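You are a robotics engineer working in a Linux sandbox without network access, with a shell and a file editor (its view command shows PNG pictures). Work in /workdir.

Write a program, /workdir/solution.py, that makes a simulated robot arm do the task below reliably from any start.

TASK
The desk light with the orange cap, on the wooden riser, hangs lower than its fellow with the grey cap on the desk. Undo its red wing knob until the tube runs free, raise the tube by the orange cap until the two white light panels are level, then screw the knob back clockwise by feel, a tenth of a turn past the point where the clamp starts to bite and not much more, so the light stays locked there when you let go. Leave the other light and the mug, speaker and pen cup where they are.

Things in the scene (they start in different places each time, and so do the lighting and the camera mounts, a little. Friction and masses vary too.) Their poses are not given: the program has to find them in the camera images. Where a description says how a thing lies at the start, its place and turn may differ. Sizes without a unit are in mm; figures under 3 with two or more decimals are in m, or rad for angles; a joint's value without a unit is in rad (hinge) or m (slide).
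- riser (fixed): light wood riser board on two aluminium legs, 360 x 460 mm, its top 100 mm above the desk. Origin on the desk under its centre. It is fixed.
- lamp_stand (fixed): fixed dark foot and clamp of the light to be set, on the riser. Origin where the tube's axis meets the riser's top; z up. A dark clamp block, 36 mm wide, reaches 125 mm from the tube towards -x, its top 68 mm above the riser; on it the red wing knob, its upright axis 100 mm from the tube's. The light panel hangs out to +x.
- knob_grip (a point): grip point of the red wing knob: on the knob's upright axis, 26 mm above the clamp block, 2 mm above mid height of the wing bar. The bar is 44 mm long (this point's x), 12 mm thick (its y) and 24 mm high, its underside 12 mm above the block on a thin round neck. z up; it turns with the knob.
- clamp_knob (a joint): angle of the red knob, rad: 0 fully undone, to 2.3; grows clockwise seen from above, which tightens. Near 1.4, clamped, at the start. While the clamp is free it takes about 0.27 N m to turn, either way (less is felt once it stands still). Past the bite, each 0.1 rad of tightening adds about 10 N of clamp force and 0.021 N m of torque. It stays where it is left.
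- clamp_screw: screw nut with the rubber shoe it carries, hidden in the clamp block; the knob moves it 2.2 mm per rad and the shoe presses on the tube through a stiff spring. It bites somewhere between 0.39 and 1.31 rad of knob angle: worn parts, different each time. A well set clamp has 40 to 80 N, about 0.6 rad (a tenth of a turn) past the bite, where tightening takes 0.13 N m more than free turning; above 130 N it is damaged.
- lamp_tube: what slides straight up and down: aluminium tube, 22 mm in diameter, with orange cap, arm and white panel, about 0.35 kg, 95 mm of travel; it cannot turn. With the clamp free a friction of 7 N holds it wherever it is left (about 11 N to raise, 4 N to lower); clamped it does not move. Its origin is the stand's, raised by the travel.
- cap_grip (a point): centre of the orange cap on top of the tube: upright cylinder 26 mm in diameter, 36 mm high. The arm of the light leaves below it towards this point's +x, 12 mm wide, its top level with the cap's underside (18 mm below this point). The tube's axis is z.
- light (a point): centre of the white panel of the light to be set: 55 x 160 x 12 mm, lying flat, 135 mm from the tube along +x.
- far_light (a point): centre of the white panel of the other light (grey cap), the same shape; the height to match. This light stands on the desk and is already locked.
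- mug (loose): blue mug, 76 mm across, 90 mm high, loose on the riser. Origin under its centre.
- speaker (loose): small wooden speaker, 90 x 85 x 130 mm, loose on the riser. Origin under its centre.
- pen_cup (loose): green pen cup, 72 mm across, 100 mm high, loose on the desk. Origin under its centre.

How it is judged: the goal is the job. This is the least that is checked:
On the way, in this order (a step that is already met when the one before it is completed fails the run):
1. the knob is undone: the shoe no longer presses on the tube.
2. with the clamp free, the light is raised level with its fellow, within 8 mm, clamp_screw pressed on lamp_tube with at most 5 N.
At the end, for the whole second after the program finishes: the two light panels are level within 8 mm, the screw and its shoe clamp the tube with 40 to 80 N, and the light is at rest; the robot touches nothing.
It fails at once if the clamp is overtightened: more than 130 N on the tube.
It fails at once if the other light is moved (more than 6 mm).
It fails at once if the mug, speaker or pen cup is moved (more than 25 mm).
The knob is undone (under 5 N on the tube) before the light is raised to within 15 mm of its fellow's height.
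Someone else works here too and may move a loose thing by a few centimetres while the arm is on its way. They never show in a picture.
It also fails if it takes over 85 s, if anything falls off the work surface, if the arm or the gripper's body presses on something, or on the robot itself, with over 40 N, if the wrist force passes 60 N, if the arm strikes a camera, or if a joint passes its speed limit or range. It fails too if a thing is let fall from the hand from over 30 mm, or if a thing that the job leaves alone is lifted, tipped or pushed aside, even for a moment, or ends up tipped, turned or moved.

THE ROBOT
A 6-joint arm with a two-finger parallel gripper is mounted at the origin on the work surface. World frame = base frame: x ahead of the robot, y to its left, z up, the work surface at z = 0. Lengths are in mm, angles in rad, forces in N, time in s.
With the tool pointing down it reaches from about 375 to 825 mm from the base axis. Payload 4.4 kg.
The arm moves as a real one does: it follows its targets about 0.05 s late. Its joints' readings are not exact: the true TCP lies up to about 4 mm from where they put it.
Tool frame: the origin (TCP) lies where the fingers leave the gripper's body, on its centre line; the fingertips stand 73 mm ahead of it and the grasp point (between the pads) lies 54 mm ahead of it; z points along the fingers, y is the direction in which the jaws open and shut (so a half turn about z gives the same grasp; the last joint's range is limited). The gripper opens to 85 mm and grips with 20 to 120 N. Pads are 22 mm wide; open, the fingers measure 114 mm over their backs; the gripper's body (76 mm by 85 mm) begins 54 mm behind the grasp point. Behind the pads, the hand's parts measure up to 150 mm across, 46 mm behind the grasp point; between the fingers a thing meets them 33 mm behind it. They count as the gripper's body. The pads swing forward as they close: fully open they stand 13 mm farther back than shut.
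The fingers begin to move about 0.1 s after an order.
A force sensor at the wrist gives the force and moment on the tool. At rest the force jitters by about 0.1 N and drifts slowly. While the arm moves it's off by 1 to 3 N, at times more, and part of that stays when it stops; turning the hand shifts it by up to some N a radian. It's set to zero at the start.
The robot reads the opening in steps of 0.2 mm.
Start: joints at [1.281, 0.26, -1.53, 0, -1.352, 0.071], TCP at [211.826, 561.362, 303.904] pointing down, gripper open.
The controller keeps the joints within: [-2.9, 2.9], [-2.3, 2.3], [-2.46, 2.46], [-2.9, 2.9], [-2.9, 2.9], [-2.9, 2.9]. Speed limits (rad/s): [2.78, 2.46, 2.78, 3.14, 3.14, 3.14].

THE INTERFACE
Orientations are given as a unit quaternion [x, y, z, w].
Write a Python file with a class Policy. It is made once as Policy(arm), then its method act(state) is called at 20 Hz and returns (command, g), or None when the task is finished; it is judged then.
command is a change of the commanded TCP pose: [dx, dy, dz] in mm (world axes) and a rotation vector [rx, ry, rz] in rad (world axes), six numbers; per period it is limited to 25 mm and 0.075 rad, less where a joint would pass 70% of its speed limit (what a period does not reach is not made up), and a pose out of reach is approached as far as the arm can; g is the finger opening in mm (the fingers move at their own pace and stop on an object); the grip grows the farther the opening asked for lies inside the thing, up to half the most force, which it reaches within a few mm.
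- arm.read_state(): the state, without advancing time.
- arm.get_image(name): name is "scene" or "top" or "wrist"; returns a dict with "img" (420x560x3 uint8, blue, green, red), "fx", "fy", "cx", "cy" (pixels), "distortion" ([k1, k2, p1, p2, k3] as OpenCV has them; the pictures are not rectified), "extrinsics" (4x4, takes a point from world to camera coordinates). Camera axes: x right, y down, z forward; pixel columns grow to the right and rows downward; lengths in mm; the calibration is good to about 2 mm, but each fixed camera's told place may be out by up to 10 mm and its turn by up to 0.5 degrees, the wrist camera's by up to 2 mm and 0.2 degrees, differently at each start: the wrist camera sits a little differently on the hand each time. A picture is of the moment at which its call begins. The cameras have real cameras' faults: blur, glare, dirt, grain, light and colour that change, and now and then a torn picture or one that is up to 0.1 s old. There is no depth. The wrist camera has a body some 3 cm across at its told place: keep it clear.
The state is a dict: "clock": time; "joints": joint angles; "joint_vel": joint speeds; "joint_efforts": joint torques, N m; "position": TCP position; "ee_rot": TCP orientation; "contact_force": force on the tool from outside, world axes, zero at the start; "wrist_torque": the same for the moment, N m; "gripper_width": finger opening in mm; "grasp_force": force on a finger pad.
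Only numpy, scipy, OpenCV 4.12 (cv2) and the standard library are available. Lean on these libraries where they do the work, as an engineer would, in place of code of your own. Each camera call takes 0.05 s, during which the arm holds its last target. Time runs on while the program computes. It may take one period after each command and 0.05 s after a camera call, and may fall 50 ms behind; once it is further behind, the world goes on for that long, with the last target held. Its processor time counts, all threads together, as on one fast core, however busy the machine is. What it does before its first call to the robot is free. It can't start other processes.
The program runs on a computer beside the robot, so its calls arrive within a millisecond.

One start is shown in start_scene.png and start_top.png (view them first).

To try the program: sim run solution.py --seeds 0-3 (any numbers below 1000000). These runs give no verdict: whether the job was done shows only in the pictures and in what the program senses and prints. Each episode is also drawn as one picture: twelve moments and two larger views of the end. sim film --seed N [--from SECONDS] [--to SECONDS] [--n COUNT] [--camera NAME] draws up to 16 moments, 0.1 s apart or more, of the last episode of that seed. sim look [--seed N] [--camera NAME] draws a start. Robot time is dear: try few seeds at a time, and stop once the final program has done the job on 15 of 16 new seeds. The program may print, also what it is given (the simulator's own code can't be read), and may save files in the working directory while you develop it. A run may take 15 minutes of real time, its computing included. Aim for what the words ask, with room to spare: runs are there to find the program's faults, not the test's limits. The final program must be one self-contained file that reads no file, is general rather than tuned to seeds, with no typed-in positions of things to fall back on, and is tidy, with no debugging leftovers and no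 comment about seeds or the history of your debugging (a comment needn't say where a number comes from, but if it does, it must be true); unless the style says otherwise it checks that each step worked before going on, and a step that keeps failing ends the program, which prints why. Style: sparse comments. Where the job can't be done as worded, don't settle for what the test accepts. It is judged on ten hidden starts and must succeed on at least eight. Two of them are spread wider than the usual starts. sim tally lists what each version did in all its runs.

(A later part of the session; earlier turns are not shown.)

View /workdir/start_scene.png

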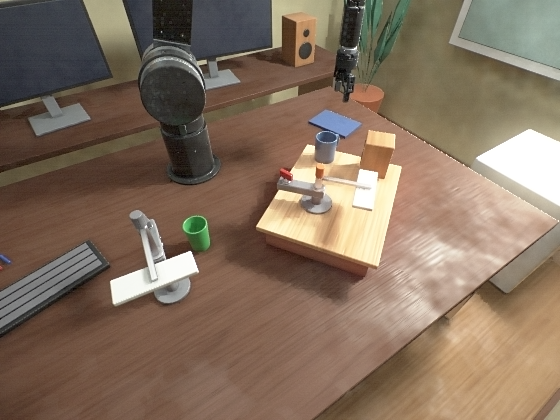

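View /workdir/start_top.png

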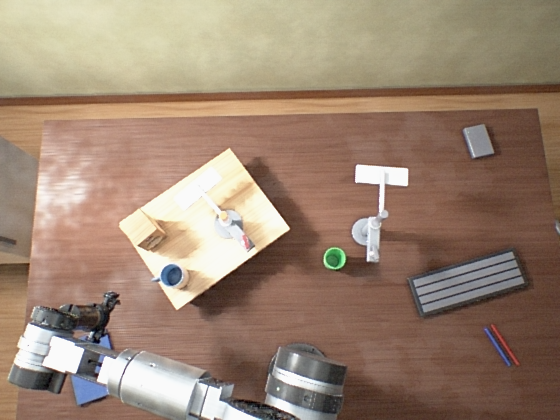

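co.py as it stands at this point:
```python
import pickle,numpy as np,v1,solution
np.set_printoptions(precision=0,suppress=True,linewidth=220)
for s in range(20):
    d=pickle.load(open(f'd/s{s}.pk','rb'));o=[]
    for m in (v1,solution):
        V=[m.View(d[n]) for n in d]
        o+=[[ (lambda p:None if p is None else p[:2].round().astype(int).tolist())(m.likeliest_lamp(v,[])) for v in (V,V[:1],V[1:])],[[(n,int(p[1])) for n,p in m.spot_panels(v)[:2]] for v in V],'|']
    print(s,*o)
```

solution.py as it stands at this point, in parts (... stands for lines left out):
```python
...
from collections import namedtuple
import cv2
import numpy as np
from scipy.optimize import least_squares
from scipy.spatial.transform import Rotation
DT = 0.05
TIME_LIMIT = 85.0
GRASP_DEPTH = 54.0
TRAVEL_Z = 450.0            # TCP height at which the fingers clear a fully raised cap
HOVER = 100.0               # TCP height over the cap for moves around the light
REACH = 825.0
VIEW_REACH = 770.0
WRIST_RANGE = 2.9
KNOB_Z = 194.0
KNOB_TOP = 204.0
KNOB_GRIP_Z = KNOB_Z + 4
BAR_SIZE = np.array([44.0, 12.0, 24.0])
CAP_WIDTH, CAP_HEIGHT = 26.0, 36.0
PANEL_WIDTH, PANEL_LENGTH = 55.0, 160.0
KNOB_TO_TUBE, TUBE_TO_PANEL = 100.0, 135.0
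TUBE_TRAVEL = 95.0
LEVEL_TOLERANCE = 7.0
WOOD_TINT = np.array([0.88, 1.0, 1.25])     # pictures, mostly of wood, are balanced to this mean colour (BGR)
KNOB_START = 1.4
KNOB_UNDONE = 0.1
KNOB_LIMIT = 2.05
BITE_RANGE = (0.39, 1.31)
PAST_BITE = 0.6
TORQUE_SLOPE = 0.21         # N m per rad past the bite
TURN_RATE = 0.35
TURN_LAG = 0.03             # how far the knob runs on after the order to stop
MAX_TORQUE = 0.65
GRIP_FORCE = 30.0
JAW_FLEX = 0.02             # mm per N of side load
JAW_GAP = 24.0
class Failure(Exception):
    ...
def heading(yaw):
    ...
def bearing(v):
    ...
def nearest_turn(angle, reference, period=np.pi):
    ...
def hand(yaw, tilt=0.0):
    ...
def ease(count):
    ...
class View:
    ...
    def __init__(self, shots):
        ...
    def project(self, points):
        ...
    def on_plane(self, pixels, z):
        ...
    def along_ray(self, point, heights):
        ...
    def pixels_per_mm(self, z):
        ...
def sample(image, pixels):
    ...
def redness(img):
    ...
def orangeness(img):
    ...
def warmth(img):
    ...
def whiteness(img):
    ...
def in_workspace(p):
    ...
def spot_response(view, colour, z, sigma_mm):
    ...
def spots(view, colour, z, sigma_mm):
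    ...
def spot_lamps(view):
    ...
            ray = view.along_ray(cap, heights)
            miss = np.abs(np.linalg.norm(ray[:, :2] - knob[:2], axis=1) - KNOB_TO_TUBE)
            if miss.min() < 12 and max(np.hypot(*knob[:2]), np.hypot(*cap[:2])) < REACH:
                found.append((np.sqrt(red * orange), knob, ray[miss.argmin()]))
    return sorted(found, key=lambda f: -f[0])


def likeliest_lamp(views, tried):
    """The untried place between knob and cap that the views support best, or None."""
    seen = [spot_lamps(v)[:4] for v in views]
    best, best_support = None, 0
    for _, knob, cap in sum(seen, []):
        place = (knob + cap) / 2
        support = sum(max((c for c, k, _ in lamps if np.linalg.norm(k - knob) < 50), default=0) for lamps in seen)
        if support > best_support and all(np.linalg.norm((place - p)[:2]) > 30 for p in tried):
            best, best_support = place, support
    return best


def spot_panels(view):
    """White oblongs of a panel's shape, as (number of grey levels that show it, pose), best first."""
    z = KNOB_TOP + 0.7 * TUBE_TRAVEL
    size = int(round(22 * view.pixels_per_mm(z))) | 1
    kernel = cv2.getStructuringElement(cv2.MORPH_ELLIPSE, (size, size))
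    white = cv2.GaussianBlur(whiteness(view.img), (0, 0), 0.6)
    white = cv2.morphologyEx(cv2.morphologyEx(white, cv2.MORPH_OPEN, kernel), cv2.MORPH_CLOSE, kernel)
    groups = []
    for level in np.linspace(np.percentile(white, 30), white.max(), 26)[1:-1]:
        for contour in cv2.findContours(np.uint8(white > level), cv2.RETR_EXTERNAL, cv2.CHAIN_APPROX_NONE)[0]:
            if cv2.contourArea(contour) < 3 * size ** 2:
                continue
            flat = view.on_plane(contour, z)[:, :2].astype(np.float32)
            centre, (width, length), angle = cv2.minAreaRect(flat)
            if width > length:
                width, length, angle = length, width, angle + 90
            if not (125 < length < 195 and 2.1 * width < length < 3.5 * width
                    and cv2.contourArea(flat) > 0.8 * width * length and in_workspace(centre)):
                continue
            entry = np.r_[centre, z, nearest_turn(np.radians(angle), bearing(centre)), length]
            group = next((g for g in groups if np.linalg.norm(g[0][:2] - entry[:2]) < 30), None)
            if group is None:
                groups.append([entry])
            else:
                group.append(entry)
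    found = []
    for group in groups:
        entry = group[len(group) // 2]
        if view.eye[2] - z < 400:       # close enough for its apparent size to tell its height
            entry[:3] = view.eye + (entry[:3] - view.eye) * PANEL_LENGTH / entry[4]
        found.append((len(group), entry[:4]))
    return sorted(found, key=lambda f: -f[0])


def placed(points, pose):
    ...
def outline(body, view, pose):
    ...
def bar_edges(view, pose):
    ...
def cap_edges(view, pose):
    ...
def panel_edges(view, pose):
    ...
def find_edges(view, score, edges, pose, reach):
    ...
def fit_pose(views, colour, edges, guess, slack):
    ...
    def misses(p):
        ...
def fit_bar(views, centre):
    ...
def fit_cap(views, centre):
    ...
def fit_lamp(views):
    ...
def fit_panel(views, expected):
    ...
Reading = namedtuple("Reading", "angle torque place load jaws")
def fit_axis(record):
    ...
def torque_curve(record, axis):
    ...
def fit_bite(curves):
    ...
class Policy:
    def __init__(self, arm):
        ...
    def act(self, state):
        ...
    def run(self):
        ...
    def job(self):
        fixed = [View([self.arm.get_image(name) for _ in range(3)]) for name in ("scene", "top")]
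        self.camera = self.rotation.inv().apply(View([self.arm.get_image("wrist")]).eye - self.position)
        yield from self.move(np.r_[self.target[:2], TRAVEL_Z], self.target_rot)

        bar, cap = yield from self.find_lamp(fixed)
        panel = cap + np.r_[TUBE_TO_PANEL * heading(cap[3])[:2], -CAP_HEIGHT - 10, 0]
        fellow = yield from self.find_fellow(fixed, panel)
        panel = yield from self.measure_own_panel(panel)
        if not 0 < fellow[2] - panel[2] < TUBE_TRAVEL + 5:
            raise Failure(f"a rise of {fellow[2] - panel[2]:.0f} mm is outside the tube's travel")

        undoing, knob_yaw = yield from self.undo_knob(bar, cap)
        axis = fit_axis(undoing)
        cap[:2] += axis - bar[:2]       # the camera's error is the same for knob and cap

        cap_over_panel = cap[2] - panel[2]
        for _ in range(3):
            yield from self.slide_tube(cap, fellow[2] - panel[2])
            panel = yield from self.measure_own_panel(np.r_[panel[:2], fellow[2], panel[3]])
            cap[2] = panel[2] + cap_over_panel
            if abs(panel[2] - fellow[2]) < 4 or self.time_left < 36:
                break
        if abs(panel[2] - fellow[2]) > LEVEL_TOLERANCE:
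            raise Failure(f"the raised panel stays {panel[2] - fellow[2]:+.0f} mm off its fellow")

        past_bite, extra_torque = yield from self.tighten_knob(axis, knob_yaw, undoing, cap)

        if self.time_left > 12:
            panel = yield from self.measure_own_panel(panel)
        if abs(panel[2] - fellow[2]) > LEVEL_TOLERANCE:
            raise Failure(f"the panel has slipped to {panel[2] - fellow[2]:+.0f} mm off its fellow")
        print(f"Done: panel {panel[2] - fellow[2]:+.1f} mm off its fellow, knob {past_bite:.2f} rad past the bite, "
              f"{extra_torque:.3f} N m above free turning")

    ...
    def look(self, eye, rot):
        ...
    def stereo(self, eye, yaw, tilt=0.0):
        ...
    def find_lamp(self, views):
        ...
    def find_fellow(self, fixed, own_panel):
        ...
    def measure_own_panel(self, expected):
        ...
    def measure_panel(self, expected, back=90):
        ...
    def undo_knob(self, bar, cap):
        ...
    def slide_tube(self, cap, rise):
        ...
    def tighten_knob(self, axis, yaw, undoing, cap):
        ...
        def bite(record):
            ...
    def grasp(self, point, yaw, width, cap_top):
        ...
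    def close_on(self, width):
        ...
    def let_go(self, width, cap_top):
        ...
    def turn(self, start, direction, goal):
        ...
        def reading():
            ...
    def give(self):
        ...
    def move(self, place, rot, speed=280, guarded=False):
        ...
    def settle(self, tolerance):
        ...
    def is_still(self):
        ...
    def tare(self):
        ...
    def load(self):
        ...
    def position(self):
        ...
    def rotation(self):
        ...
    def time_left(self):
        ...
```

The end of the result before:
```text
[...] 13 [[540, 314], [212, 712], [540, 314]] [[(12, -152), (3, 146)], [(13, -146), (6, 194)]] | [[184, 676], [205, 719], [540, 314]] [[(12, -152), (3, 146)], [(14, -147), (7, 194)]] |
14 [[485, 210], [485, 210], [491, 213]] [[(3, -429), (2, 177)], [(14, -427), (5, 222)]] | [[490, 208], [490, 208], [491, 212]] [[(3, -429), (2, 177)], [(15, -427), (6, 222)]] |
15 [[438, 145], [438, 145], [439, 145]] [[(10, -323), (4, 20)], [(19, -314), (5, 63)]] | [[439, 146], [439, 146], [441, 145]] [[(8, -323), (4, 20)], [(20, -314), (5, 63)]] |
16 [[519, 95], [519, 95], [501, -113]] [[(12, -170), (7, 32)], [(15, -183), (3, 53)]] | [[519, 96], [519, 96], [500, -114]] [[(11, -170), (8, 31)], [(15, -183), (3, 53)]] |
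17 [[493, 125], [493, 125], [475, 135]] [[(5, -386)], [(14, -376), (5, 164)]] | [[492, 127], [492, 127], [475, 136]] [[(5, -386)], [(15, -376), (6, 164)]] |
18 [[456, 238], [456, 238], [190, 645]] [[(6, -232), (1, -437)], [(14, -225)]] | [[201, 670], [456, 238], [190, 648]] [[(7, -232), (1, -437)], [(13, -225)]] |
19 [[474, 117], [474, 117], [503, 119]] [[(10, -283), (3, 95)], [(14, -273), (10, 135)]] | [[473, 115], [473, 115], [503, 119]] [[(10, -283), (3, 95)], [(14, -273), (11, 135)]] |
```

```bash
cd /workdir; python3 - <<'E'
s=open('solution.py').read()
i=s.index("def likeliest_lamp"); j=s.index("def spot_panels")
s=s[:i]+'''def panel_under_arm(cap, yaw):
    """Rough pose of the panel that goes with a cap."""
    return np.r_[cap[:3] + TUBE_TO_PANEL * heading(yaw) - [0, 0, CAP_HEIGHT + 10], yaw]


def likeliest_lamp(views, tried):
    """The untried place between knob and cap that the views support best, or None."""
    wings = np.array([[0, y, 0] for y in (-50, -30, 30, 50)])
    seen = []
    for view in views:
        white = whiteness(view.img)
        white = np.minimum(white / (np.percentile(white, 98) + 1), 1)
        seen.append([])
        for contrast, knob, cap in spot_lamps(view):
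            panel = view.project(placed(wings, panel_under_arm(cap, bearing(cap - knob))))
            seen[-1].append((contrast * (0.2 + sample(white, panel[None]).mean()), knob, cap))
    best, best_support = None, 0
    for own, knob, cap in sum(seen, []):
        place = (knob + cap) / 2
        support = own + sum(max((c for c, k, _ in lamps if np.linalg.norm(k - knob) < 50), default=0) for lamps in seen)
        if support > best_support and all(np.linalg.norm((place - p)[:2]) > 30 for p in tried):
            best, best_support = place, support
    return best


'''+s[j:]
s=s.replace("panel = cap + np.r_[TUBE_TO_PANEL * heading(cap[3])[:2], -CAP_HEIGHT - 10, 0]","panel = panel_under_arm(cap, cap[3])")
open('solution.py','w').write(s)
E
python3 co.py | cut -d'|' -f2 | cut -d'(' -f1 | cat -n; cat solution.py
```

```text
     1	 [[488, 199], [488, 199], [511, 192]] [[
     2	 [[519, 79], [536, 60], [519, 79]] [[
     3	 [[449, 126], [436, 131], [449, 126]] [[
     4	 [[518, 238], [515, 248], [518, 238]] [[
     5	 [[531, 87], [517, 88], [531, 87]] [[
     6	 [[488, 202], [488, 202], [499, 192]] [[
     7	 [[483, 219], [478, 223], [483, 219]] [[
     8	 [[439, 212], [418, 228], [439, 212]] [[
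     9	 [[513, 153], [522, 152], [513, 153]] [[
    10	 [[447, 274], [447, 274], [377, -489]] [[
    11	 [[524, 73], [524, 73], [525, 67]] [[
    12	 [[373, 290], [373, 290], [130, 608]] [[
    13	 [[390, 280], [390, 280], [374, 294]] [[
    14	 [[540, 314], [184, 676], [540, 314]] [[
    15	 [[490, 208], [490, 208], [491, 212]] [[
    16	 [[439, 146], [439, 146], [441, 145]] [[
    17	 [[519, 96], [519, 96], [428, -84]] [[
    18	 [[475, 136], [492, 127], [475, 136]] [[
    19	 [[456, 238], [456, 238], [196, 658]] [[
    20	 [[503, 119], [473, 115], [503, 119]] [[
"""Undo a desk light's clamp, raise the light level with its fellow and lock it again by feel.

Lengths in mm. The pose of a part is [x, y, height of its top, yaw].
"""
from collections import namedtuple

import cv2
import numpy as np
from scipy.optimize import least_squares
from scipy.spatial.transform import Rotation

DT = 0.05
TIME_LIMIT = 85.0
GRASP_DEPTH = 54.0
TRAVEL_Z = 450.0            # TCP height at which the fingers clear a fully raised cap
HOVER = 100.0               # TCP height over the cap for moves around the light
REACH = 825.0
VIEW_REACH = 770.0
WRIST_RANGE = 2.9

KNOB_Z = 194.0
KNOB_TOP = 204.0
KNOB_GRIP_Z = KNOB_Z + 4
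BAR_SIZE = np.array([44.0, 12.0, 24.0])
CAP_WIDTH, CAP_HEIGHT = 26.0, 36.0
PANEL_WIDTH, PANEL_LENGTH = 55.0, 160.0
KNOB_TO_TUBE, TUBE_TO_PANEL = 100.0, 135.0
TUBE_TRAVEL = 95.0
LEVEL_TOLERANCE = 7.0
WOOD_TINT = np.array([0.88, 1.0, 1.25])     # pictures, mostly of wood, are balanced to this mean colour (BGR)

KNOB_START = 1.4
KNOB_UNDONE = 0.1
KNOB_LIMIT = 2.05
BITE_RANGE = (0.39, 1.31)
PAST_BITE = 0.6
TORQUE_SLOPE = 0.21         # N m per rad past the bite
TURN_RATE = 0.35
TURN_LAG = 0.03             # how far the knob runs on after the order to stop
MAX_TORQUE = 0.65
GRIP_FORCE = 30.0
JAW_FLEX = 0.02             # mm per N of side load
JAW_GAP = 24.0


class Failure(Exception):
    pass


def heading(yaw):
    return np.array([np.cos(yaw), np.sin(yaw), 0.0])


def bearing(v):
    return np.arctan2(v[1], v[0])


def nearest_turn(angle, reference, period=np.pi):
    return reference + (angle - reference + period / 2) % period - period / 2


def hand(yaw, tilt=0.0):
    """Tool pointing down, its x (the camera's side) along yaw, the fingers tilted towards that side."""
    return Rotation.from_euler("ZYX", [yaw, -tilt, np.pi])


def ease(count):
    return 0.5 - 0.5 * np.cos(np.linspace(0, np.pi, count + 1))


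# ---------------------------------------------------------------- vision

class View:
    """The median of a few pictures from one place, with its camera model."""

    def __init__(self, shots):
        shot = shots[len(shots) // 2]
        img = np.median([s["img"] for s in shots], axis=0).astype(np.float32)
        mean = img.mean(axis=(0, 1)) + 1
        self.img = cv2.GaussianBlur(img * np.float32(WOOD_TINT * mean[1] / mean), (0, 0), 0.6)
        self.K = np.array([[shot["fx"], 0, shot["cx"]], [0, shot["fy"], shot["cy"]], [0, 0, 1.0]])
        self.dist = np.asarray(shot["distortion"], float)
        extrinsics = np.asarray(shot["extrinsics"], float)
        self.R, self.t = extrinsics[:3, :3], extrinsics[:3, 3]
        self.eye = -self.R.T @ self.t

    def project(self, points):
        cam = np.reshape(points, (-1, 3)) @ self.R.T + self.t
        return cv2.projectPoints(cam, np.zeros(3), np.zeros(3), self.K, self.dist)[0][:, 0]

    def on_plane(self, pixels, z):
        uv = cv2.undistortPoints(np.reshape(pixels, (-1, 1, 2)).astype(float), self.K, self.dist)[:, 0]
        rays = np.c_[uv, np.ones(len(uv))] @ self.R
        return self.eye + rays * ((z - self.eye[2]) / np.minimum(rays[:, 2], -1e-3))[:, None]

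    def along_ray(self, point, heights):
        share = (np.asarray(heights) - self.eye[2]) / (point[2] - self.eye[2])
        return self.eye + np.multiply.outer(share, point - self.eye)

    def pixels_per_mm(self, z):
        return self.K[0, 0] * -self.R[2, 2] / (self.eye[2] - z)


def sample(image, pixels):
    pixels = pixels.astype(np.float32)
    return cv2.remap(image, pixels[..., 0], pixels[..., 1], cv2.INTER_CUBIC, borderMode=cv2.BORDER_REPLICATE)


def redness(img):
    b, g, r = cv2.split(img)
    return np.maximum(r - g - np.abs(g - b), 0) / (r + 20)


def orangeness(img):
    b, g, r = cv2.split(img)
    return np.maximum(np.minimum(r - g, 2 * (g - b)), 0) / (r + 20)


def warmth(img):
    return img[..., 2] - 1.4 * img[..., 1]


def whiteness(img):
    return np.ascontiguousarray(img[..., 0])


def in_workspace(p):
    return p[0] > 100 and 300 < np.hypot(p[0], p[1]) < 1050


def spot_response(view, colour, z, sigma_mm):
    score, sigma = colour(view.img), max(1.2, sigma_mm * view.pixels_per_mm(z))
    return cv2.GaussianBlur(score, (0, 0), sigma) - cv2.GaussianBlur(score, (0, 0), 2.5 * sigma)


def spots(view, colour, z, sigma_mm):
    """The most distinct spots of a colour, as (contrast, place if at height z)."""
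    response = spot_response(view, colour, z, sigma_mm)
    peaks = (response == cv2.dilate(response, np.ones((7, 7)))) & (response > 0.015)
    if not peaks.any():
        return []
    found = zip(response[peaks], view.on_plane(np.argwhere(peaks)[:, ::-1], z))
    return sorted((f for f in found if in_workspace(f[1])), key=lambda f: -f[0])[:12]


def spot_lamps(view):
    """Red spots with an orange one at the cap's distance, as (contrast, knob, cap), best first."""
    heights = KNOB_TOP + np.arange(30, 80, 2)
    caps = spots(view, orangeness, heights.mean(), 7)
    found = []
    for red, knob in spots(view, redness, KNOB_Z, 9):
        for orange, cap in caps:
            ray = view.along_ray(cap, heights)
            miss = np.abs(np.linalg.norm(ray[:, :2] - knob[:2], axis=1) - KNOB_TO_TUBE)
            if miss.min() < 12 and max(np.hypot(*knob[:2]), np.hypot(*cap[:2])) < REACH:
                found.append((np.sqrt(red * orange), knob, ray[miss.argmin()]))
    return sorted(found, key=lambda f: -f[0])


def panel_under_arm(cap, yaw):
    """Rough pose of the panel that goes with a cap."""
    return np.r_[cap[:3] + TUBE_TO_PANEL * heading(yaw) - [0, 0, CAP_HEIGHT + 10], yaw]


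def likeliest_lamp(views, tried):
    """The untried place between knob and cap that the views support best, or None."""
    wings = np.array([[0, y, 0] for y in (-50, -30, 30, 50)])
    seen = []
    for view in views:
        white = whiteness(view.img)
        white = np.minimum(white / (np.percentile(white, 98) + 1), 1)
        seen.append([])
        for contrast, knob, cap in spot_lamps(view):
            panel = view.project(placed(wings, panel_under_arm(cap, bearing(cap - knob))))
            seen[-1].append((contrast * (0.2 + sample(white, panel[None]).mean()), knob, cap))
    best, best_support = None, 0
    for own, knob, cap in sum(seen, []):
        place = (knob + cap) / 2
        support = own + sum(max((c for c, k, _ in lamps if np.linalg.norm(k - knob) < 50), default=0) for lamps in seen)
        if support > best_support and all(np.linalg.norm((place - p)[:2]) > 30 for p in tried):
            best, best_support = place, support
    return best


def spot_panels(view):
    """White oblongs of a panel's shape, as (number of grey levels that show it, pose), best first."""
    z = KNOB_TOP + 0.7 * TUBE_TRAVEL
    size = int(round(22 * view.pixels_per_mm(z))) | 1
    kernel = cv2.getStructuringElement(cv2.MORPH_ELLIPSE, (size, size))
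    white = cv2.GaussianBlur(whiteness(view.img), (0, 0), 0.6)
    white = cv2.morphologyEx(cv2.morphologyEx(white, cv2.MORPH_OPEN, kernel), cv2.MORPH_CLOSE, kernel)
    groups = []
    for level in np.linspace(np.percentile(white, 30), white.max(), 26)[1:-1]:
        for contour in cv2.findContours(np.uint8(white > level), cv2.RETR_EXTERNAL, cv2.CHAIN_APPROX_NONE)[0]:
            if cv2.contourArea(contour) < 3 * size ** 2:
                continue
            flat = view.on_plane(contour, z)[:, :2].astype(np.float32)
            centre, (width, length), angle = cv2.minAreaRect(flat)
            if width > length:
                width, length, angle = length, width, angle + 90
            if not (125 < length < 195 and 2.1 * width < length < 3.5 * width
                    and cv2.contourArea(flat) > 0.8 * width * length and in_workspace(centre)):
                continue
            entry = np.r_[centre, z, nearest_turn(np.radians(angle), bearing(centre)), length]
            group = next((g for g in groups if np.linalg.norm(g[0][:2] - entry[:2]) < 30), None)
            if group is None:
                groups.append([entry])
            else:
                group.append(entry)
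    found = []
    for group in groups:
        entry = group[len(group) // 2]
        if view.eye[2] - z < 400:       # close enough for its apparent size to tell its height
            entry[:3] = view.eye + (entry[:3] - view.eye) * PANEL_LENGTH / entry[4]
        found.append((len(group), entry[:4]))
    return sorted(found, key=lambda f: -f[0])


def placed(points, pose):
    c, s = np.cos(pose[3]), np.sin(pose[3])
    return points @ np.array([[c, s, 0], [-s, c, 0], [0, 0, 1]]) + pose[:3]


def outline(body, view, pose):
    hull = cv2.convexHull(view.project(placed(body, pose)).astype(np.float32), returnPoints=False)[:, 0]
    return np.stack([body[hull], body[np.roll(hull, -1)]], axis=1)


def bar_edges(view, pose):
    corners = np.array([(x, y, z) for x in (-0.5, 0.5) for y in (-0.5, 0.5) for z in (-1, 0)])
    return outline(corners * BAR_SIZE, view, pose)


def cap_edges(view, pose):
    rims = [CAP_WIDTH / 2 * heading(a) - [0, 0, z] for a in np.arange(32) * np.pi / 16 for z in (0, CAP_HEIGHT)]
    return outline(np.array(rims), view, pose)


def panel_edges(view, pose):
    """The ends and the outer edge of the top face; the inner edge merges with the side below it."""
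    x, y = PANEL_WIDTH / 2, PANEL_LENGTH / 2
    return np.array([[(3 - x, y, 0), (x - 3, y, 0)], [(3 - x, -y, 0), (x - 3, -y, 0)], [(x, 3 - y, 0), (x, y - 3, 0)]])


def find_edges(view, score, edges, pose, reach):
    """Search across each model edge for the steepest fall of the score: points, normals, pixels, seen."""
    points, normals = [], []
    corners = view.project(placed(edges.reshape(-1, 3), pose)).reshape(-1, 2, 2)
    for (a, b), (pa, pb) in zip(edges, corners):
        length = max(np.linalg.norm(pb - pa), 1e-6)
        normal = np.array([pb[1] - pa[1], pa[0] - pb[0]]) / length
        count = int(np.clip(length / 2, 1, 20))
        points += [a + (b - a) * (i + 0.5) / count for i in range(count)]
        normals += [normal * np.sign(normal @ (pa - corners.mean(axis=(0, 1))))] * count
    points, normals = np.array(points), np.array(normals)
    pixels = view.project(placed(points, pose))
    steps = np.arange(-reach, reach + 0.1, 0.25)
    grid = pixels[:, None] + normals[:, None] * steps[:, None]
    fall = sample(score, grid - 0.7 * normals[:, None]) - sample(score, grid + 0.7 * normals[:, None])
    peak, at = fall.max(axis=1), steps[fall.argmax(axis=1)]
    weight = np.maximum(fall - 0.6 * peak[:, None], 1e-9) * (np.abs(steps - at[:, None]) < 1.6)
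    offset = weight @ steps / weight.sum(axis=1)
    return points, normals, pixels + normals * offset[:, None], peak > max(0.2 * np.median(peak), 0.5)


def fit_pose(views, colour, edges, guess, slack):
    """Fit a pose to the edges in the views. Returns it and the share of the edge points that agree."""
    scores = [colour(v.img) for v in views]
    pose = guess = np.array(guess, float)

    def misses(p):
        return np.concatenate([np.sum((v.project(placed(points, p)) - pixels) * normals, axis=1)[seen]
                               for v, (points, normals, pixels, seen) in zip(views, found)])

    for reach in (9, 5, 3, 2):
        found = [find_edges(v, s, edges(v, pose), pose, reach) for v, s in zip(views, scores)]
        pose = least_squares(lambda p: np.r_[misses(p), (p - guess) / slack], pose, x_scale=[1, 1, 1, 0.02],
                             loss="soft_l1" if reach > 3 else "cauchy", f_scale=0.15 * reach, max_nfev=12).x
    return pose, np.sum(np.abs(misses(pose)) < 1.2) / sum(len(f[0]) for f in found)


def fit_bar(views, centre):
    ring = np.array([[centre + r * heading(a) for r in np.linspace(-20, 20, 11)] for a in np.arange(18) * np.pi / 18])
    red = sample(redness(views[0].img), views[0].project(ring).reshape(18, -1, 2))
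    guess = [*centre[:2], KNOB_TOP, red.sum(axis=1).argmax() * np.pi / 18]
    return fit_pose(views, warmth, bar_edges, guess, [30, 30, 0.01, 1])


def fit_cap(views, centre):
    ray = views[0].along_ray(centre, KNOB_TOP + np.arange(20, 150, 2))
    orange = sample(spot_response(views[1], orangeness, centre[2], 7), views[1].project(ray)[None])
    return fit_pose(views, warmth, cap_edges, [*ray[orange.argmax()], 0], [30, 30, 30, 0.001])


def fit_lamp(views):
    """Poses of the knob's bar and of the cap, or None."""
    for pair in (views, views[::-1]):
        for _, knob, cap in spot_lamps(pair[0])[:2]:
            (bar, bar_fit), (cap, cap_fit) = fit_bar(pair, knob), fit_cap(pair, cap)
            if min(bar_fit, cap_fit) > 0.55 and abs(np.linalg.norm((cap - bar)[:2]) - KNOB_TO_TUBE) < 4:
                cap[3] = bearing(cap - bar)
                bar[3] = nearest_turn(bar[3], cap[3])
                return bar, cap
    return None


def fit_panel(views, expected):
    """Pose of the panel near the expected one, or None."""
    guesses = [p for v in views for _, p in spot_panels(v)[:2] if np.linalg.norm((p - expected)[:2]) < 90]
    fits = []
    for guess in guesses + [expected]:
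        guess = np.r_[guess[:3], nearest_turn(guess[3], expected[3])]
        fits.append(fit_pose(views, whiteness, panel_edges, guess, [30, 30, 30, 1]))
        if fits[-1][1] > 0.95:
            break
    pose, agreement = max(fits, key=lambda f: f[1])
    return pose if agreement > 0.75 else None


# ---------------------------------------------------------------- feel

Reading = namedtuple("Reading", "angle torque place load jaws")


def fit_axis(record):
    """The knob's axis: the jaws keep it midway between them all through a turn, but for their flex."""
    r = Reading(*map(np.array, zip(*record)))
    rows = np.vstack([np.c_[r.jaws, -np.sum(r.load * r.jaws, axis=1)], [0, 0, 10]])
    return np.linalg.lstsq(rows, np.r_[np.sum(r.place * r.jaws, axis=1), 10 * JAW_FLEX], rcond=None)[0][:2]


def torque_curve(record, axis):
    """Angles and torques about the knob's axis, once the grip has taken up its slack."""
    r = Reading(*map(np.array, zip(*record)))
    lever = (r.place - axis) / 1000
    torques = r.torque + lever[:, 0] * r.load[:, 1] - lever[:, 1] * r.load[:, 0]
    sliding = np.abs(r.angle - r.angle[0]) > 0.07
    return r.angle[sliding], torques[sliding]


def fit_bite(curves):
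    """Knob angle at which each curve's level torque starts to climb at the clamp's slope."""
    bites = np.arange(BITE_RANGE[0] - 0.1, BITE_RANGE[1] + 0.1, 0.01)
    cost = sum(len(angles) * np.var(torques - TORQUE_SLOPE * np.maximum(angles - bites[:, None], 0), axis=1)
               for angles, torques in curves if len(angles))
    return bites[cost.argmin()]


# ---------------------------------------------------------------- the job

class Policy:
    def __init__(self, arm):
        self.arm = arm
        self.opening = 85.0
        self.state = None
        self.steps = self.run()

    def act(self, state):
        self.state = state
        step = next(self.steps, None)
        if step is None:
            return None
        self.target = self.target + step[:3]
        self.target_rot = Rotation.from_rotvec(step[3:]) * self.target_rot
        return step, self.opening

    def run(self):
        self.target, self.target_rot = self.position, self.rotation
        try:
            yield from self.job()
        except Failure as failure:
            print("Stopped:", failure)

    def job(self):
        fixed = [View([self.arm.get_image(name) for _ in range(3)]) for name in ("scene", "top")]
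        self.camera = self.rotation.inv().apply(View([self.arm.get_image("wrist")]).eye - self.position)
        yield from self.move(np.r_[self.target[:2], TRAVEL_Z], self.target_rot)

        bar, cap = yield from self.find_lamp(fixed)
        panel = panel_under_arm(cap, cap[3])
        fellow = yield from self.find_fellow(fixed, panel)
        panel = yield from self.measure_own_panel(panel)
        if not 0 < fellow[2] - panel[2] < TUBE_TRAVEL + 5:
            raise Failure(f"a rise of {fellow[2] - panel[2]:.0f} mm is outside the tube's travel")

        undoing, knob_yaw = yield from self.undo_knob(bar, cap)
        axis = fit_axis(undoing)
        cap[:2] += axis - bar[:2]       # the camera's error is the same for knob and cap

        cap_over_panel = cap[2] - panel[2]
        for _ in range(3):
            yield from self.slide_tube(cap, fellow[2] - panel[2])
            panel = yield from self.measure_own_panel(np.r_[panel[:2], fellow[2], panel[3]])
            cap[2] = panel[2] + cap_over_panel
            if abs(panel[2] - fellow[2]) < 4 or self.time_left < 36:
                break
        if abs(panel[2] - fellow[2]) > LEVEL_TOLERANCE:
            raise Failure(f"the raised panel stays {panel[2] - fellow[2]:+.0f} mm off its fellow")

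        past_bite, extra_torque = yield from self.tighten_knob(axis, knob_yaw, undoing, cap)

        if self.time_left > 12:
            panel = yield from self.measure_own_panel(panel)
        if abs(panel[2] - fellow[2]) > LEVEL_TOLERANCE:
            raise Failure(f"the panel has slipped to {panel[2] - fellow[2]:+.0f} mm off its fellow")
        print(f"Done: panel {panel[2] - fellow[2]:+.1f} mm off its fellow, knob {past_bite:.2f} rad past the bite, "
              f"{extra_torque:.3f} N m above free turning")

    # -- looking

    def look(self, eye, rot):
        """Take the wrist camera to a place and picture the scene while the arm stands still."""
        place = eye - rot.apply(self.camera)
        place[:2] *= min(1, VIEW_REACH / np.linalg.norm(place[:2]))
        yield from self.move(place, rot)
        for _ in range(8):
            yield from self.settle(tolerance=np.inf)
            before = self.position
            shots = [self.arm.get_image("wrist") for _ in range(3)]
            yield np.zeros(6)
            if np.linalg.norm(self.position - before) < 0.6:
                break
        return View(shots)

    def stereo(self, eye, yaw, tilt=0.0):
        side = 45 * heading(yaw + np.pi / 2)
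        side *= np.sign(side @ (self.target + self.target_rot.apply(self.camera) - eye)) or 1
        first = yield from self.look(eye + side, hand(yaw, tilt))
        second = yield from self.look(eye - side, hand(yaw, tilt))
        return [first, second]

    def find_lamp(self, views):
        """Look closely at the likeliest place; after a miss, look over the arm's reach from high up as well."""
        tried = []
        for attempt in range(3):
            place = likeliest_lamp(views, tried)
            if place is not None:
                close = yield from self.stereo(np.r_[place[:2], TRAVEL_Z + 50], bearing(place))
                lamp = fit_lamp(close)
                if lamp:
                    return lamp
                tried.append(place)
                views = views + close
            if attempt == 0:
                views = views + [(yield from self.look(np.array([450.0, 0, 680]), hand(0, 0.25)))]
        raise Failure("the red knob and orange cap were not found")

    def find_fellow(self, fixed, own_panel):
        ranked = sorted((f for v in fixed for f in spot_panels(v)), key=lambda f: -f[0])
        places = [p for _, p in ranked if np.linalg.norm((p - own_panel)[:2]) > PANEL_LENGTH]
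        for place in places[:3]:
            pose = yield from self.measure_panel(place)
            if pose is not None and np.linalg.norm((pose - own_panel)[:2]) > PANEL_WIDTH:
                return pose
        raise Failure("the other light's panel was not found")

    def measure_own_panel(self, expected):
        for back in (90, 50):
            pose = yield from self.measure_panel(expected, back)
            if pose is not None:
                return pose
        raise Failure("the panel of the light to be set could not be measured")

    def measure_panel(self, expected, back=90):
        """Both panels are viewed alike, so that the camera's mounting error drops out of their difference."""
        eye = expected[:3] + [0, 0, 270] - back * heading(expected[3])
        views = yield from self.stereo(eye, expected[3], tilt=0.35)
        return fit_panel(views, expected)

    # -- the three steps

    def undo_knob(self, bar, cap):
        """Returns the record of the turn and the hand's yaw on the undone knob.

        The bar is held by its ends: held by its flats, the camera would swing into the raised cap.
        """
        turns = np.array([KNOB_START - KNOB_UNDONE, KNOB_START - KNOB_LIMIT])
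        yaws = [y for y in (bar[3] + np.pi / 2, bar[3] - np.pi / 2)
                if np.abs(y + turns - bearing(bar)).max() < WRIST_RANGE - 0.1]
        if not yaws:
            raise Failure("the wrist's range does not allow the turns")
        yield from self.grasp(np.r_[bar[:2], KNOB_GRIP_Z], yaws[0], BAR_SIZE[0], cap[2])
        record = yield from self.turn(KNOB_START, -1, lambda _: KNOB_UNDONE)
        yaw = bearing(self.rotation.apply([1, 0, 0]))
        yield from self.let_go(BAR_SIZE[0], cap[2])
        if record[-1].angle > BITE_RANGE[0] - 0.1:
            raise Failure(f"the knob jammed at {record[-1].angle:.2f} rad before it was undone")
        return record, yaw

    def slide_tube(self, cap, rise):
        """Follow a smooth profile, then creep on the measured height: friction stops the arm short."""
        reached = yield from self.grasp(cap[:3] - [0, 0, CAP_HEIGHT / 2 - 4], cap[3], CAP_WIDTH, cap[2])
        goal = reached[2] + rise
        profile = list(np.diff(ease(int(abs(rise) / 28 / DT) + 10)) * (goal - self.target[2]))
        for _ in range(len(profile) + 50):
            left = goal - self.position[2]
            if abs(self.load[2]) > 30 or (not profile and abs(left) < 0.8):
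                break
            step = profile.pop(0) if profile else np.clip(0.15 * left, -0.35, 0.35)
            yield np.r_[self.give()[:2], step, 0, 0, 0]
        yield from self.let_go(CAP_WIDTH, cap[2] + max(rise, 0))
        if abs(left) > LEVEL_TOLERANCE:
            raise Failure(f"the tube does not run free: it stopped {left:.0f} mm short")

    def tighten_knob(self, axis, yaw, undoing, cap):
        """Returns the turn past the bite and the torque gained over free turning."""
        undoing_curve = torque_curve(undoing, axis)

        def bite(record):
            return fit_bite([undoing_curve, torque_curve(record, axis)])

        yield from self.grasp(np.r_[axis, KNOB_GRIP_Z], yaw, BAR_SIZE[0], cap[2])
        record = yield from self.turn(undoing[-1].angle, 1, lambda so_far: bite(so_far) + PAST_BITE)
        yield from self.let_go(BAR_SIZE[0], cap[2])
        past_bite = record[-1].angle - bite(record)
        if past_bite < PAST_BITE - 0.15:
            raise Failure(f"the knob jammed at {record[-1].angle:.2f} rad while being tightened")
        angles, torques = torque_curve(record, axis)
        extra_torque = torques[-6:].mean() - torques[angles < max(bite(record), angles[5])].mean()
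        if extra_torque < 0.5 * TORQUE_SLOPE * PAST_BITE:
            raise Failure(f"the clamp did not bite: only {extra_torque:.2f} N m above free turning")
        return past_bite, extra_torque

    # -- handling

    def grasp(self, point, yaw, width, cap_top):
        """Come down on a thing from above the cap and close on it; returns where the hand stood before closing."""
        rot, place = hand(yaw), point + [0, 0, GRASP_DEPTH]
        self.opening = width + JAW_GAP
        yield from self.move(np.r_[place[:2], cap_top + HOVER], rot)
        for _ in range(2):
            yield from self.settle(tolerance=6)
            self.tare()
            if (yield from self.move(place, rot, speed=100, guarded=True)):
                yield from self.settle(tolerance=1.5)
                reached = self.position
                if (yield from self.close_on(width)):
                    return reached
            yield from self.let_go(width, cap_top)
        raise Failure(f"no grip on the {width:.0f} mm wide part at {point.round()}")

    def close_on(self, width):
        """Close to the grip force, slowing down while the arm gives way to a one-sided push."""
        self.tare()
        self.opening = width + 9
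        for _ in range(120):
            grip = self.state["grasp_force"]
            if grip > GRIP_FORCE or self.opening < width - 8:
                break
            self.opening -= (0.12 if grip > 1 else 0.35) * np.clip((30 - np.linalg.norm(self.load)) / 15, 0, 1)
            yield np.r_[self.give(), 0, 0, 0]
        for _ in range(4):
            yield np.r_[self.give(), 0, 0, 0]
        return abs(self.state["gripper_width"] - width) < 4 and self.state["grasp_force"] > GRIP_FORCE / 2

    def let_go(self, width, cap_top):
        self.opening = width + JAW_GAP
        for _ in range(30):
            yield np.zeros(6)
            if self.state["gripper_width"] > width + JAW_GAP / 2:
                break
        yield from self.move(np.r_[self.target[:2], cap_top + HOVER], self.target_rot, speed=150)

    def turn(self, start, direction, goal):
        """Turn the held knob (+1 tightens) to the angle goal(record); returns the record of readings."""
        offset = start - self.state["joints"][5]

        def reading():
            return Reading(self.state["joints"][5] + offset, self.state["wrist_torque"][2] - self.zero_torque,
                           self.position[:2], self.load[:2], self.rotation.apply([0, 1, 0])[:2])

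        record = [reading()]
        for tick in range(int(KNOB_LIMIT / TURN_RATE / DT) + 10):
            left = direction * (min(goal(record), KNOB_LIMIT) - record[-1].angle)
            if left < TURN_LAG or abs(record[-1].torque) > MAX_TORQUE:
                break
            yield np.r_[self.give(), 0, 0, -direction * TURN_RATE * DT * min(1, (tick + 1) / 4)]
            record.append(reading())
        for _ in range(4):
            yield np.r_[self.give(), 0, 0, 0]
        record[-1] = record[-1]._replace(angle=reading().angle)
        return record

    def give(self):
        """A step that yields to the load and drains the servo error, which would wind up against a rigid part."""
        excess = self.load - np.clip(self.load, -3, 3)
        return np.clip(0.03 * excess - 0.1 * (self.target - self.position), -0.5, 0.5)

    # -- motion

    def move(self, place, rot, speed=280, guarded=False):
        """Move in a straight line; a guarded move gives up, returning False, when it meets something."""
        change = np.r_[place - self.target, (rot * self.target_rot.inv()).as_rotvec()]
        distance, angle = np.linalg.norm(change[:3]), np.linalg.norm(change[3:])
        duration = 0.5 + max(1.2 * distance / speed, angle / 1.0)
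        for share in np.diff(ease(int(duration / DT))):
            if guarded and np.linalg.norm(self.load) > 15:
                return False
            yield change * share
        return True

    def settle(self, tolerance):
        calm = 0
        for _ in range(40):
            yield np.zeros(6)
            calm = calm + 1 if self.is_still() and np.linalg.norm(self.position - self.target) < tolerance else 0
            if calm == 2:
                return

    def is_still(self):
        return np.abs(self.state["joint_vel"]).max() < 0.008

    def tare(self):
        self.zero_force = np.array(self.state["contact_force"])
        self.zero_torque = self.state["wrist_torque"][2]

    @property
    def load(self):
        return self.state["contact_force"] - self.zero_force

    @property
    def position(self):
        return np.array(self.state["position"], float)

    @property
    def rotation(self):
        return Rotation.from_quat(self.state["ee_rot"])

    @property
    def time_left(self):
        return TIME_LIMIT - self.state["clock"]
```

```bash
cd /workdir; python3 - <<'E'
s=open('solution.py').read()
def rep(a,b):
    global s
    assert s.count(a)==1,a
    s=s.replace(a,b)
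rep("sliding = np.abs(r.angle - r.angle[0]) > 0.07","sliding = (np.abs(r.angle - r.angle[0]) > 0.07) & (np.abs(r.torque) < MAX_TORQUE)")
rep("axis, once the grip has taken up its slack.","axis, without the grip's take-up and any hard stop.")
rep("max(1.2 * distance / speed, angle / 1.0)","max(1.2 * distance / speed, angle / SPIN_RATE)")
rep("WRIST_RANGE = 2.9\n","WRIST_RANGE = 2.9\nSPIN_RATE = 1.0\n")
open('solution.py','w').write(s)
E
sim run solution.py --seeds 100-103 | grep -v -e printed: -e drawn;  sim run solution.py --seeds 104-107 | grep -v -e printed:
```

```text
seed 100: ran (60.75 s, 0.15 s of it while the program computed)
  peaks (forces smoothed over 0.04 s; joint_speed as a share of its limit): {'wrist_N': 27.89, 'joint_speed': 0.41}
    Done: panel -0.6 mm off its fellow, knob 0.59 rad past the bite, 0.111 N m above free turning
seed 101: ran (61.91 s, 0.16 s of it while the program computed)
  peaks (forces smoothed over 0.04 s; joint_speed as a share of its limit): {'wrist_N': 28.42, 'joint_speed': 0.42}
    Done: panel -0.7 mm off its fellow, knob 0.60 rad past the bite, 0.114 N m above free turning
seed 102: ran (59.85 s, 0.15 s of it while the program computed)
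  peaks (forces smoothed over 0.04 s; joint_speed as a share of its limit): {'wrist_N': 18.86, 'joint_speed': 0.42}
    Done: panel -0.7 mm off its fellow, knob 0.59 rad past the bite, 0.111 N m above free turning
seed 103: ran (59.0 s, 0.15 s of it while the program computed)
  peaks (forces smoothed over 0.04 s; joint_speed as a share of its limit): {'wrist_N': 20.76, 'joint_speed': 0.42}
    Done: panel -0.7 mm off its fellow, knob 0.59 rad past the bite, 0.105 N m above free turning
4 run
seed 104: ran (58.11 s, 0.16 s of it while the program computed)
  peaks (forces smoothed over 0.04 s; joint_speed as a share of its limit): {'wrist_N': 20.78, 'joint_speed': 0.41}
    Done: panel +0.5 mm off its fellow, knob 0.60 rad past the bite, 0.118 N m above free turning
seed 105: ran (62.55 s, 0.15 s of it while the program computed)
  peaks (forces smoothed over 0.04 s; joint_speed as a share of its limit): {'wrist_N': 23.93, 'joint_speed': 0.42}
    Done: panel +1.0 mm off its fellow, knob 0.59 rad past the bite, 0.106 N m above free turning
seed 106: ran (61.49 s, 0.14 s of it while the program computed)
  peaks (forces smoothed over 0.04 s; joint_speed as a share of its limit): {'wrist_N': 22.46, 'joint_speed': 0.42}
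    Done: panel +0.6 mm off its fellow, knob 0.59 rad past the bite, 0.112 N m above free turning
seed 107: ran (58.42 s, 0.17 s of it while the program computed)
  peaks (forces smoothed over 0.04 s; joint_speed as a share of its limit): {'wrist_N': 25.46, 'joint_speed': 0.42}
    Done: panel -0.6 mm off its fellow, knob 0.59 rad past the bite, 0.112 N m above free turning
seed 104 drawn, picture: /workdir/pics/film_53_104.png
seed 105 drawn, picture: /workdir/pics/film_53_105.png
seed 106 drawn, picture: /workdir/pics/film_53_106.png
seed 107 drawn, picture: /workdir/pics/film_53_107.png
4 run
```

```bash
cd /workdir; sim run solution.py --seeds 108-111 | grep -v -e printed: -e drawn;  sim run solution.py --seeds 112-115 | grep -v -e printed: -e drawn; sim tally | tail -30
```

View /workdir/pics/film_53_105.png

```text
seed 108: ran (57.6 s, 0.15 s of it while the program computed)
  peaks (forces smoothed over 0.04 s; joint_speed as a share of its limit): {'wrist_N': 25.9, 'joint_speed': 0.42}
    Done: panel -0.6 mm off its fellow, knob 0.60 rad past the bite, 0.117 N m above free turning
seed 109: ran (60.65 s, 0.15 s of it while the program computed)
  peaks (forces smoothed over 0.04 s; joint_speed as a share of its limit): {'wrist_N': 21.19, 'joint_speed': 0.42}
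    Done: panel +0.8 mm off its fellow, knob 0.59 rad past the bite, 0.103 N m above free turning
seed 110: ran (59.25 s, 0.15 s of it while the program computed)
  peaks (forces smoothed over 0.04 s; joint_speed as a share of its limit): {'wrist_N': 22.88, 'joint_speed': 0.42}
    Done: panel -0.7 mm off its fellow, knob 0.59 rad past the bite, 0.112 N m above free turning
seed 111: ran (58.69 s, 0.14 s of it while the program computed)
  peaks (forces smoothed over 0.04 s; joint_speed as a share of its limit): {'wrist_N': 24.59, 'joint_speed': 0.41}
    Done: panel -0.6 mm off its fellow, knob 0.60 rad past the bite, 0.116 N m above free turning
4 run
seed 112: ran (60.44 s, 0.09 s of it while the program computed)
  peaks (forces smoothed over 0.04 s; joint_speed as a share of its limit): {'wrist_N': 23.94, 'joint_speed': 0.44}
    Done: panel -0.3 mm off its fellow, knob 0.60 rad past the bite, 0.111 N m above free turning
seed 113: ran (62.9 s, 0.15 s of it while the program computed)
  peaks (forces smoothed over 0.04 s; joint_speed as a share of its limit): {'wrist_N': 26.28, 'joint_speed': 0.42}
    Done: panel +0.0 mm off its fellow, knob 0.59 rad past the bite, 0.118 N m above free turning
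seed 114: ran (57.84 s, 0.14 s of it while the program computed)
  peaks (forces smoothed over 0.04 s; joint_speed as a share of its limit): {'wrist_N': 27.82, 'joint_speed': 0.41}
    Done: panel +0.6 mm off its fellow, knob 0.60 rad past the bite, 0.114 N m above free turning
seed 115: ran (58.8 s, 0.15 s of it while the program computed)
  peaks (forces smoothed over 0.04 s; joint_speed as a share of its limit): {'wrist_N': 24.26, 'joint_speed': 0.42}
    Done: panel -0.9 mm off its fellow, knob 0.60 rad past the bite, 0.109 N m above free turning
4 run
version 1, probe.py: 1 runs, on seeds 0; peak wrist force 0 N, highest fall 0 mm, largest shift of a thing to be left alone 0 mm
version 2, probe.py: 20 runs, on seeds 0-19; peak wrist force 0 N, highest fall 0 mm, largest shift of a thing to be left alone 0 mm
version 3, probe.py: 5 runs, on seeds 1,5,8-9,11; peak wrist force 2 N, highest fall 0 mm, largest shift of a thing to be left alone 0 mm
version 4, probe.py: 1 runs, on seeds 1; peak wrist force 2 N, highest fall 0 mm, largest shift of a thing to be left alone 0 mm
version 5, probe.py: 5 runs, on seeds 5,8-9,11,18; peak wrist force 2 N, highest fall 0 mm, largest shift of a thing to be left alone 0 mm
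version 6, dbg.py: 1 runs, on seeds 8; peak wrist force 46 N, highest fall 0 mm, largest shift of a thing to be left alone 0 mm
version 7, dbg.py: 2 runs, on seeds 5,13; peak wrist force 26 N, highest fall 0 mm, largest shift of a thing to be left alone 0 mm
version 8, dbg.py: 4 runs, on seeds 5,11-12,16; peak wrist force 24 N, highest fall 0 mm, largest shift of a thing to be left alone 0 mm
version 9, dbg.py: 4 runs, on seeds 1-2,5,12; peak wrist force 24 N, highest fall 0 mm, largest shift of a thing to be left alone 0 mm
version 10, forced.py: 2 runs, on seeds 9-10; peak wrist force 26 N, highest fall 0 mm, largest shift of a thing to be left alone 0 mm
version 11, solution.py as it stands: 16 runs, on seeds 100-115; peak wrist force 28 N, highest fall 0 mm, largest shift of a thing to be left alone 0 mm
```

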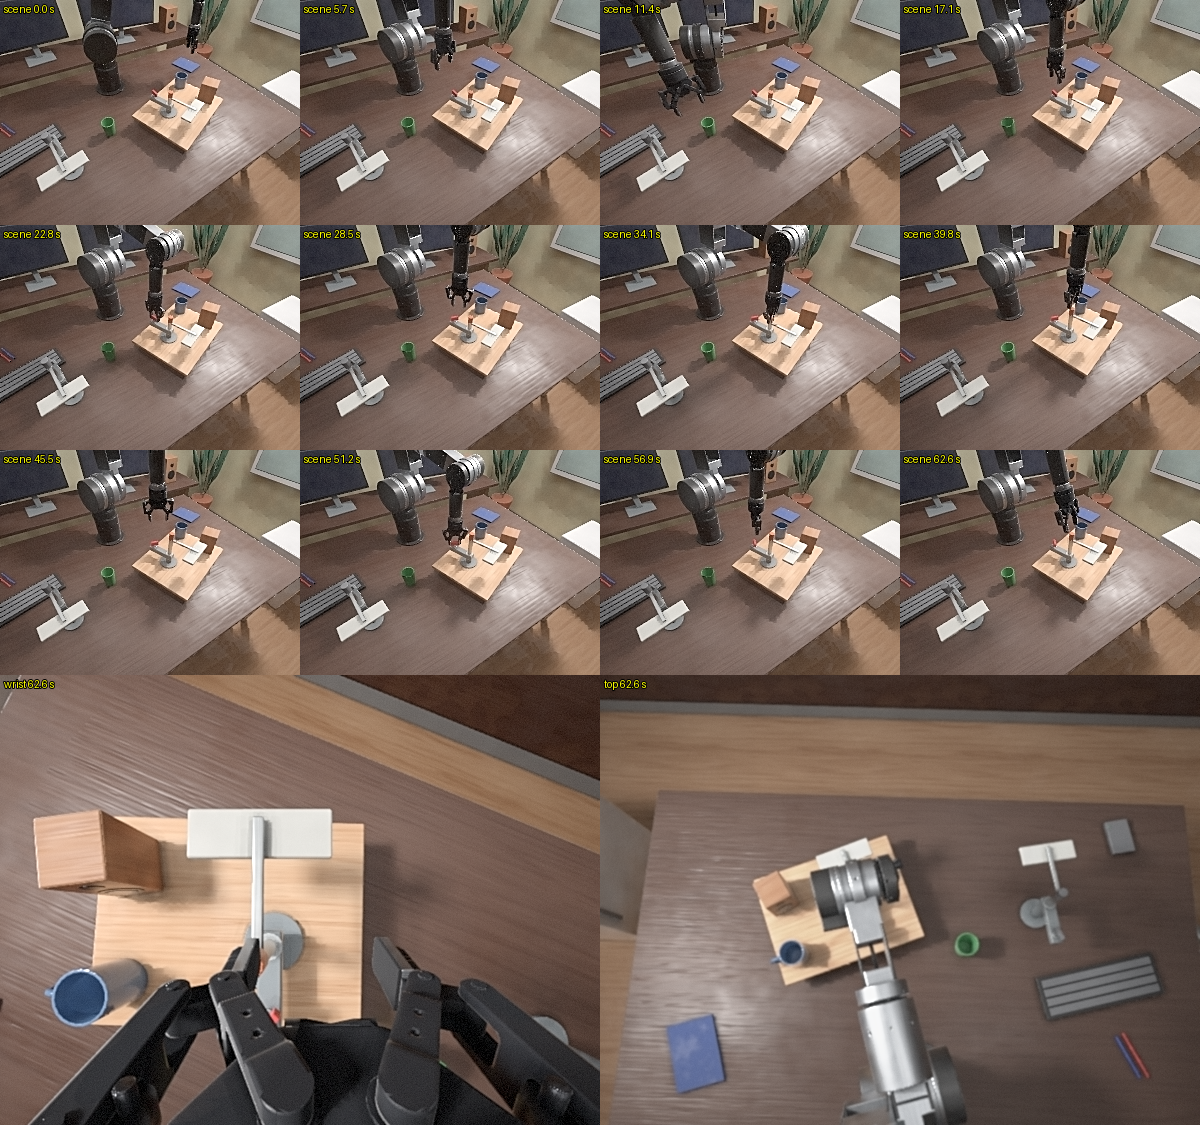

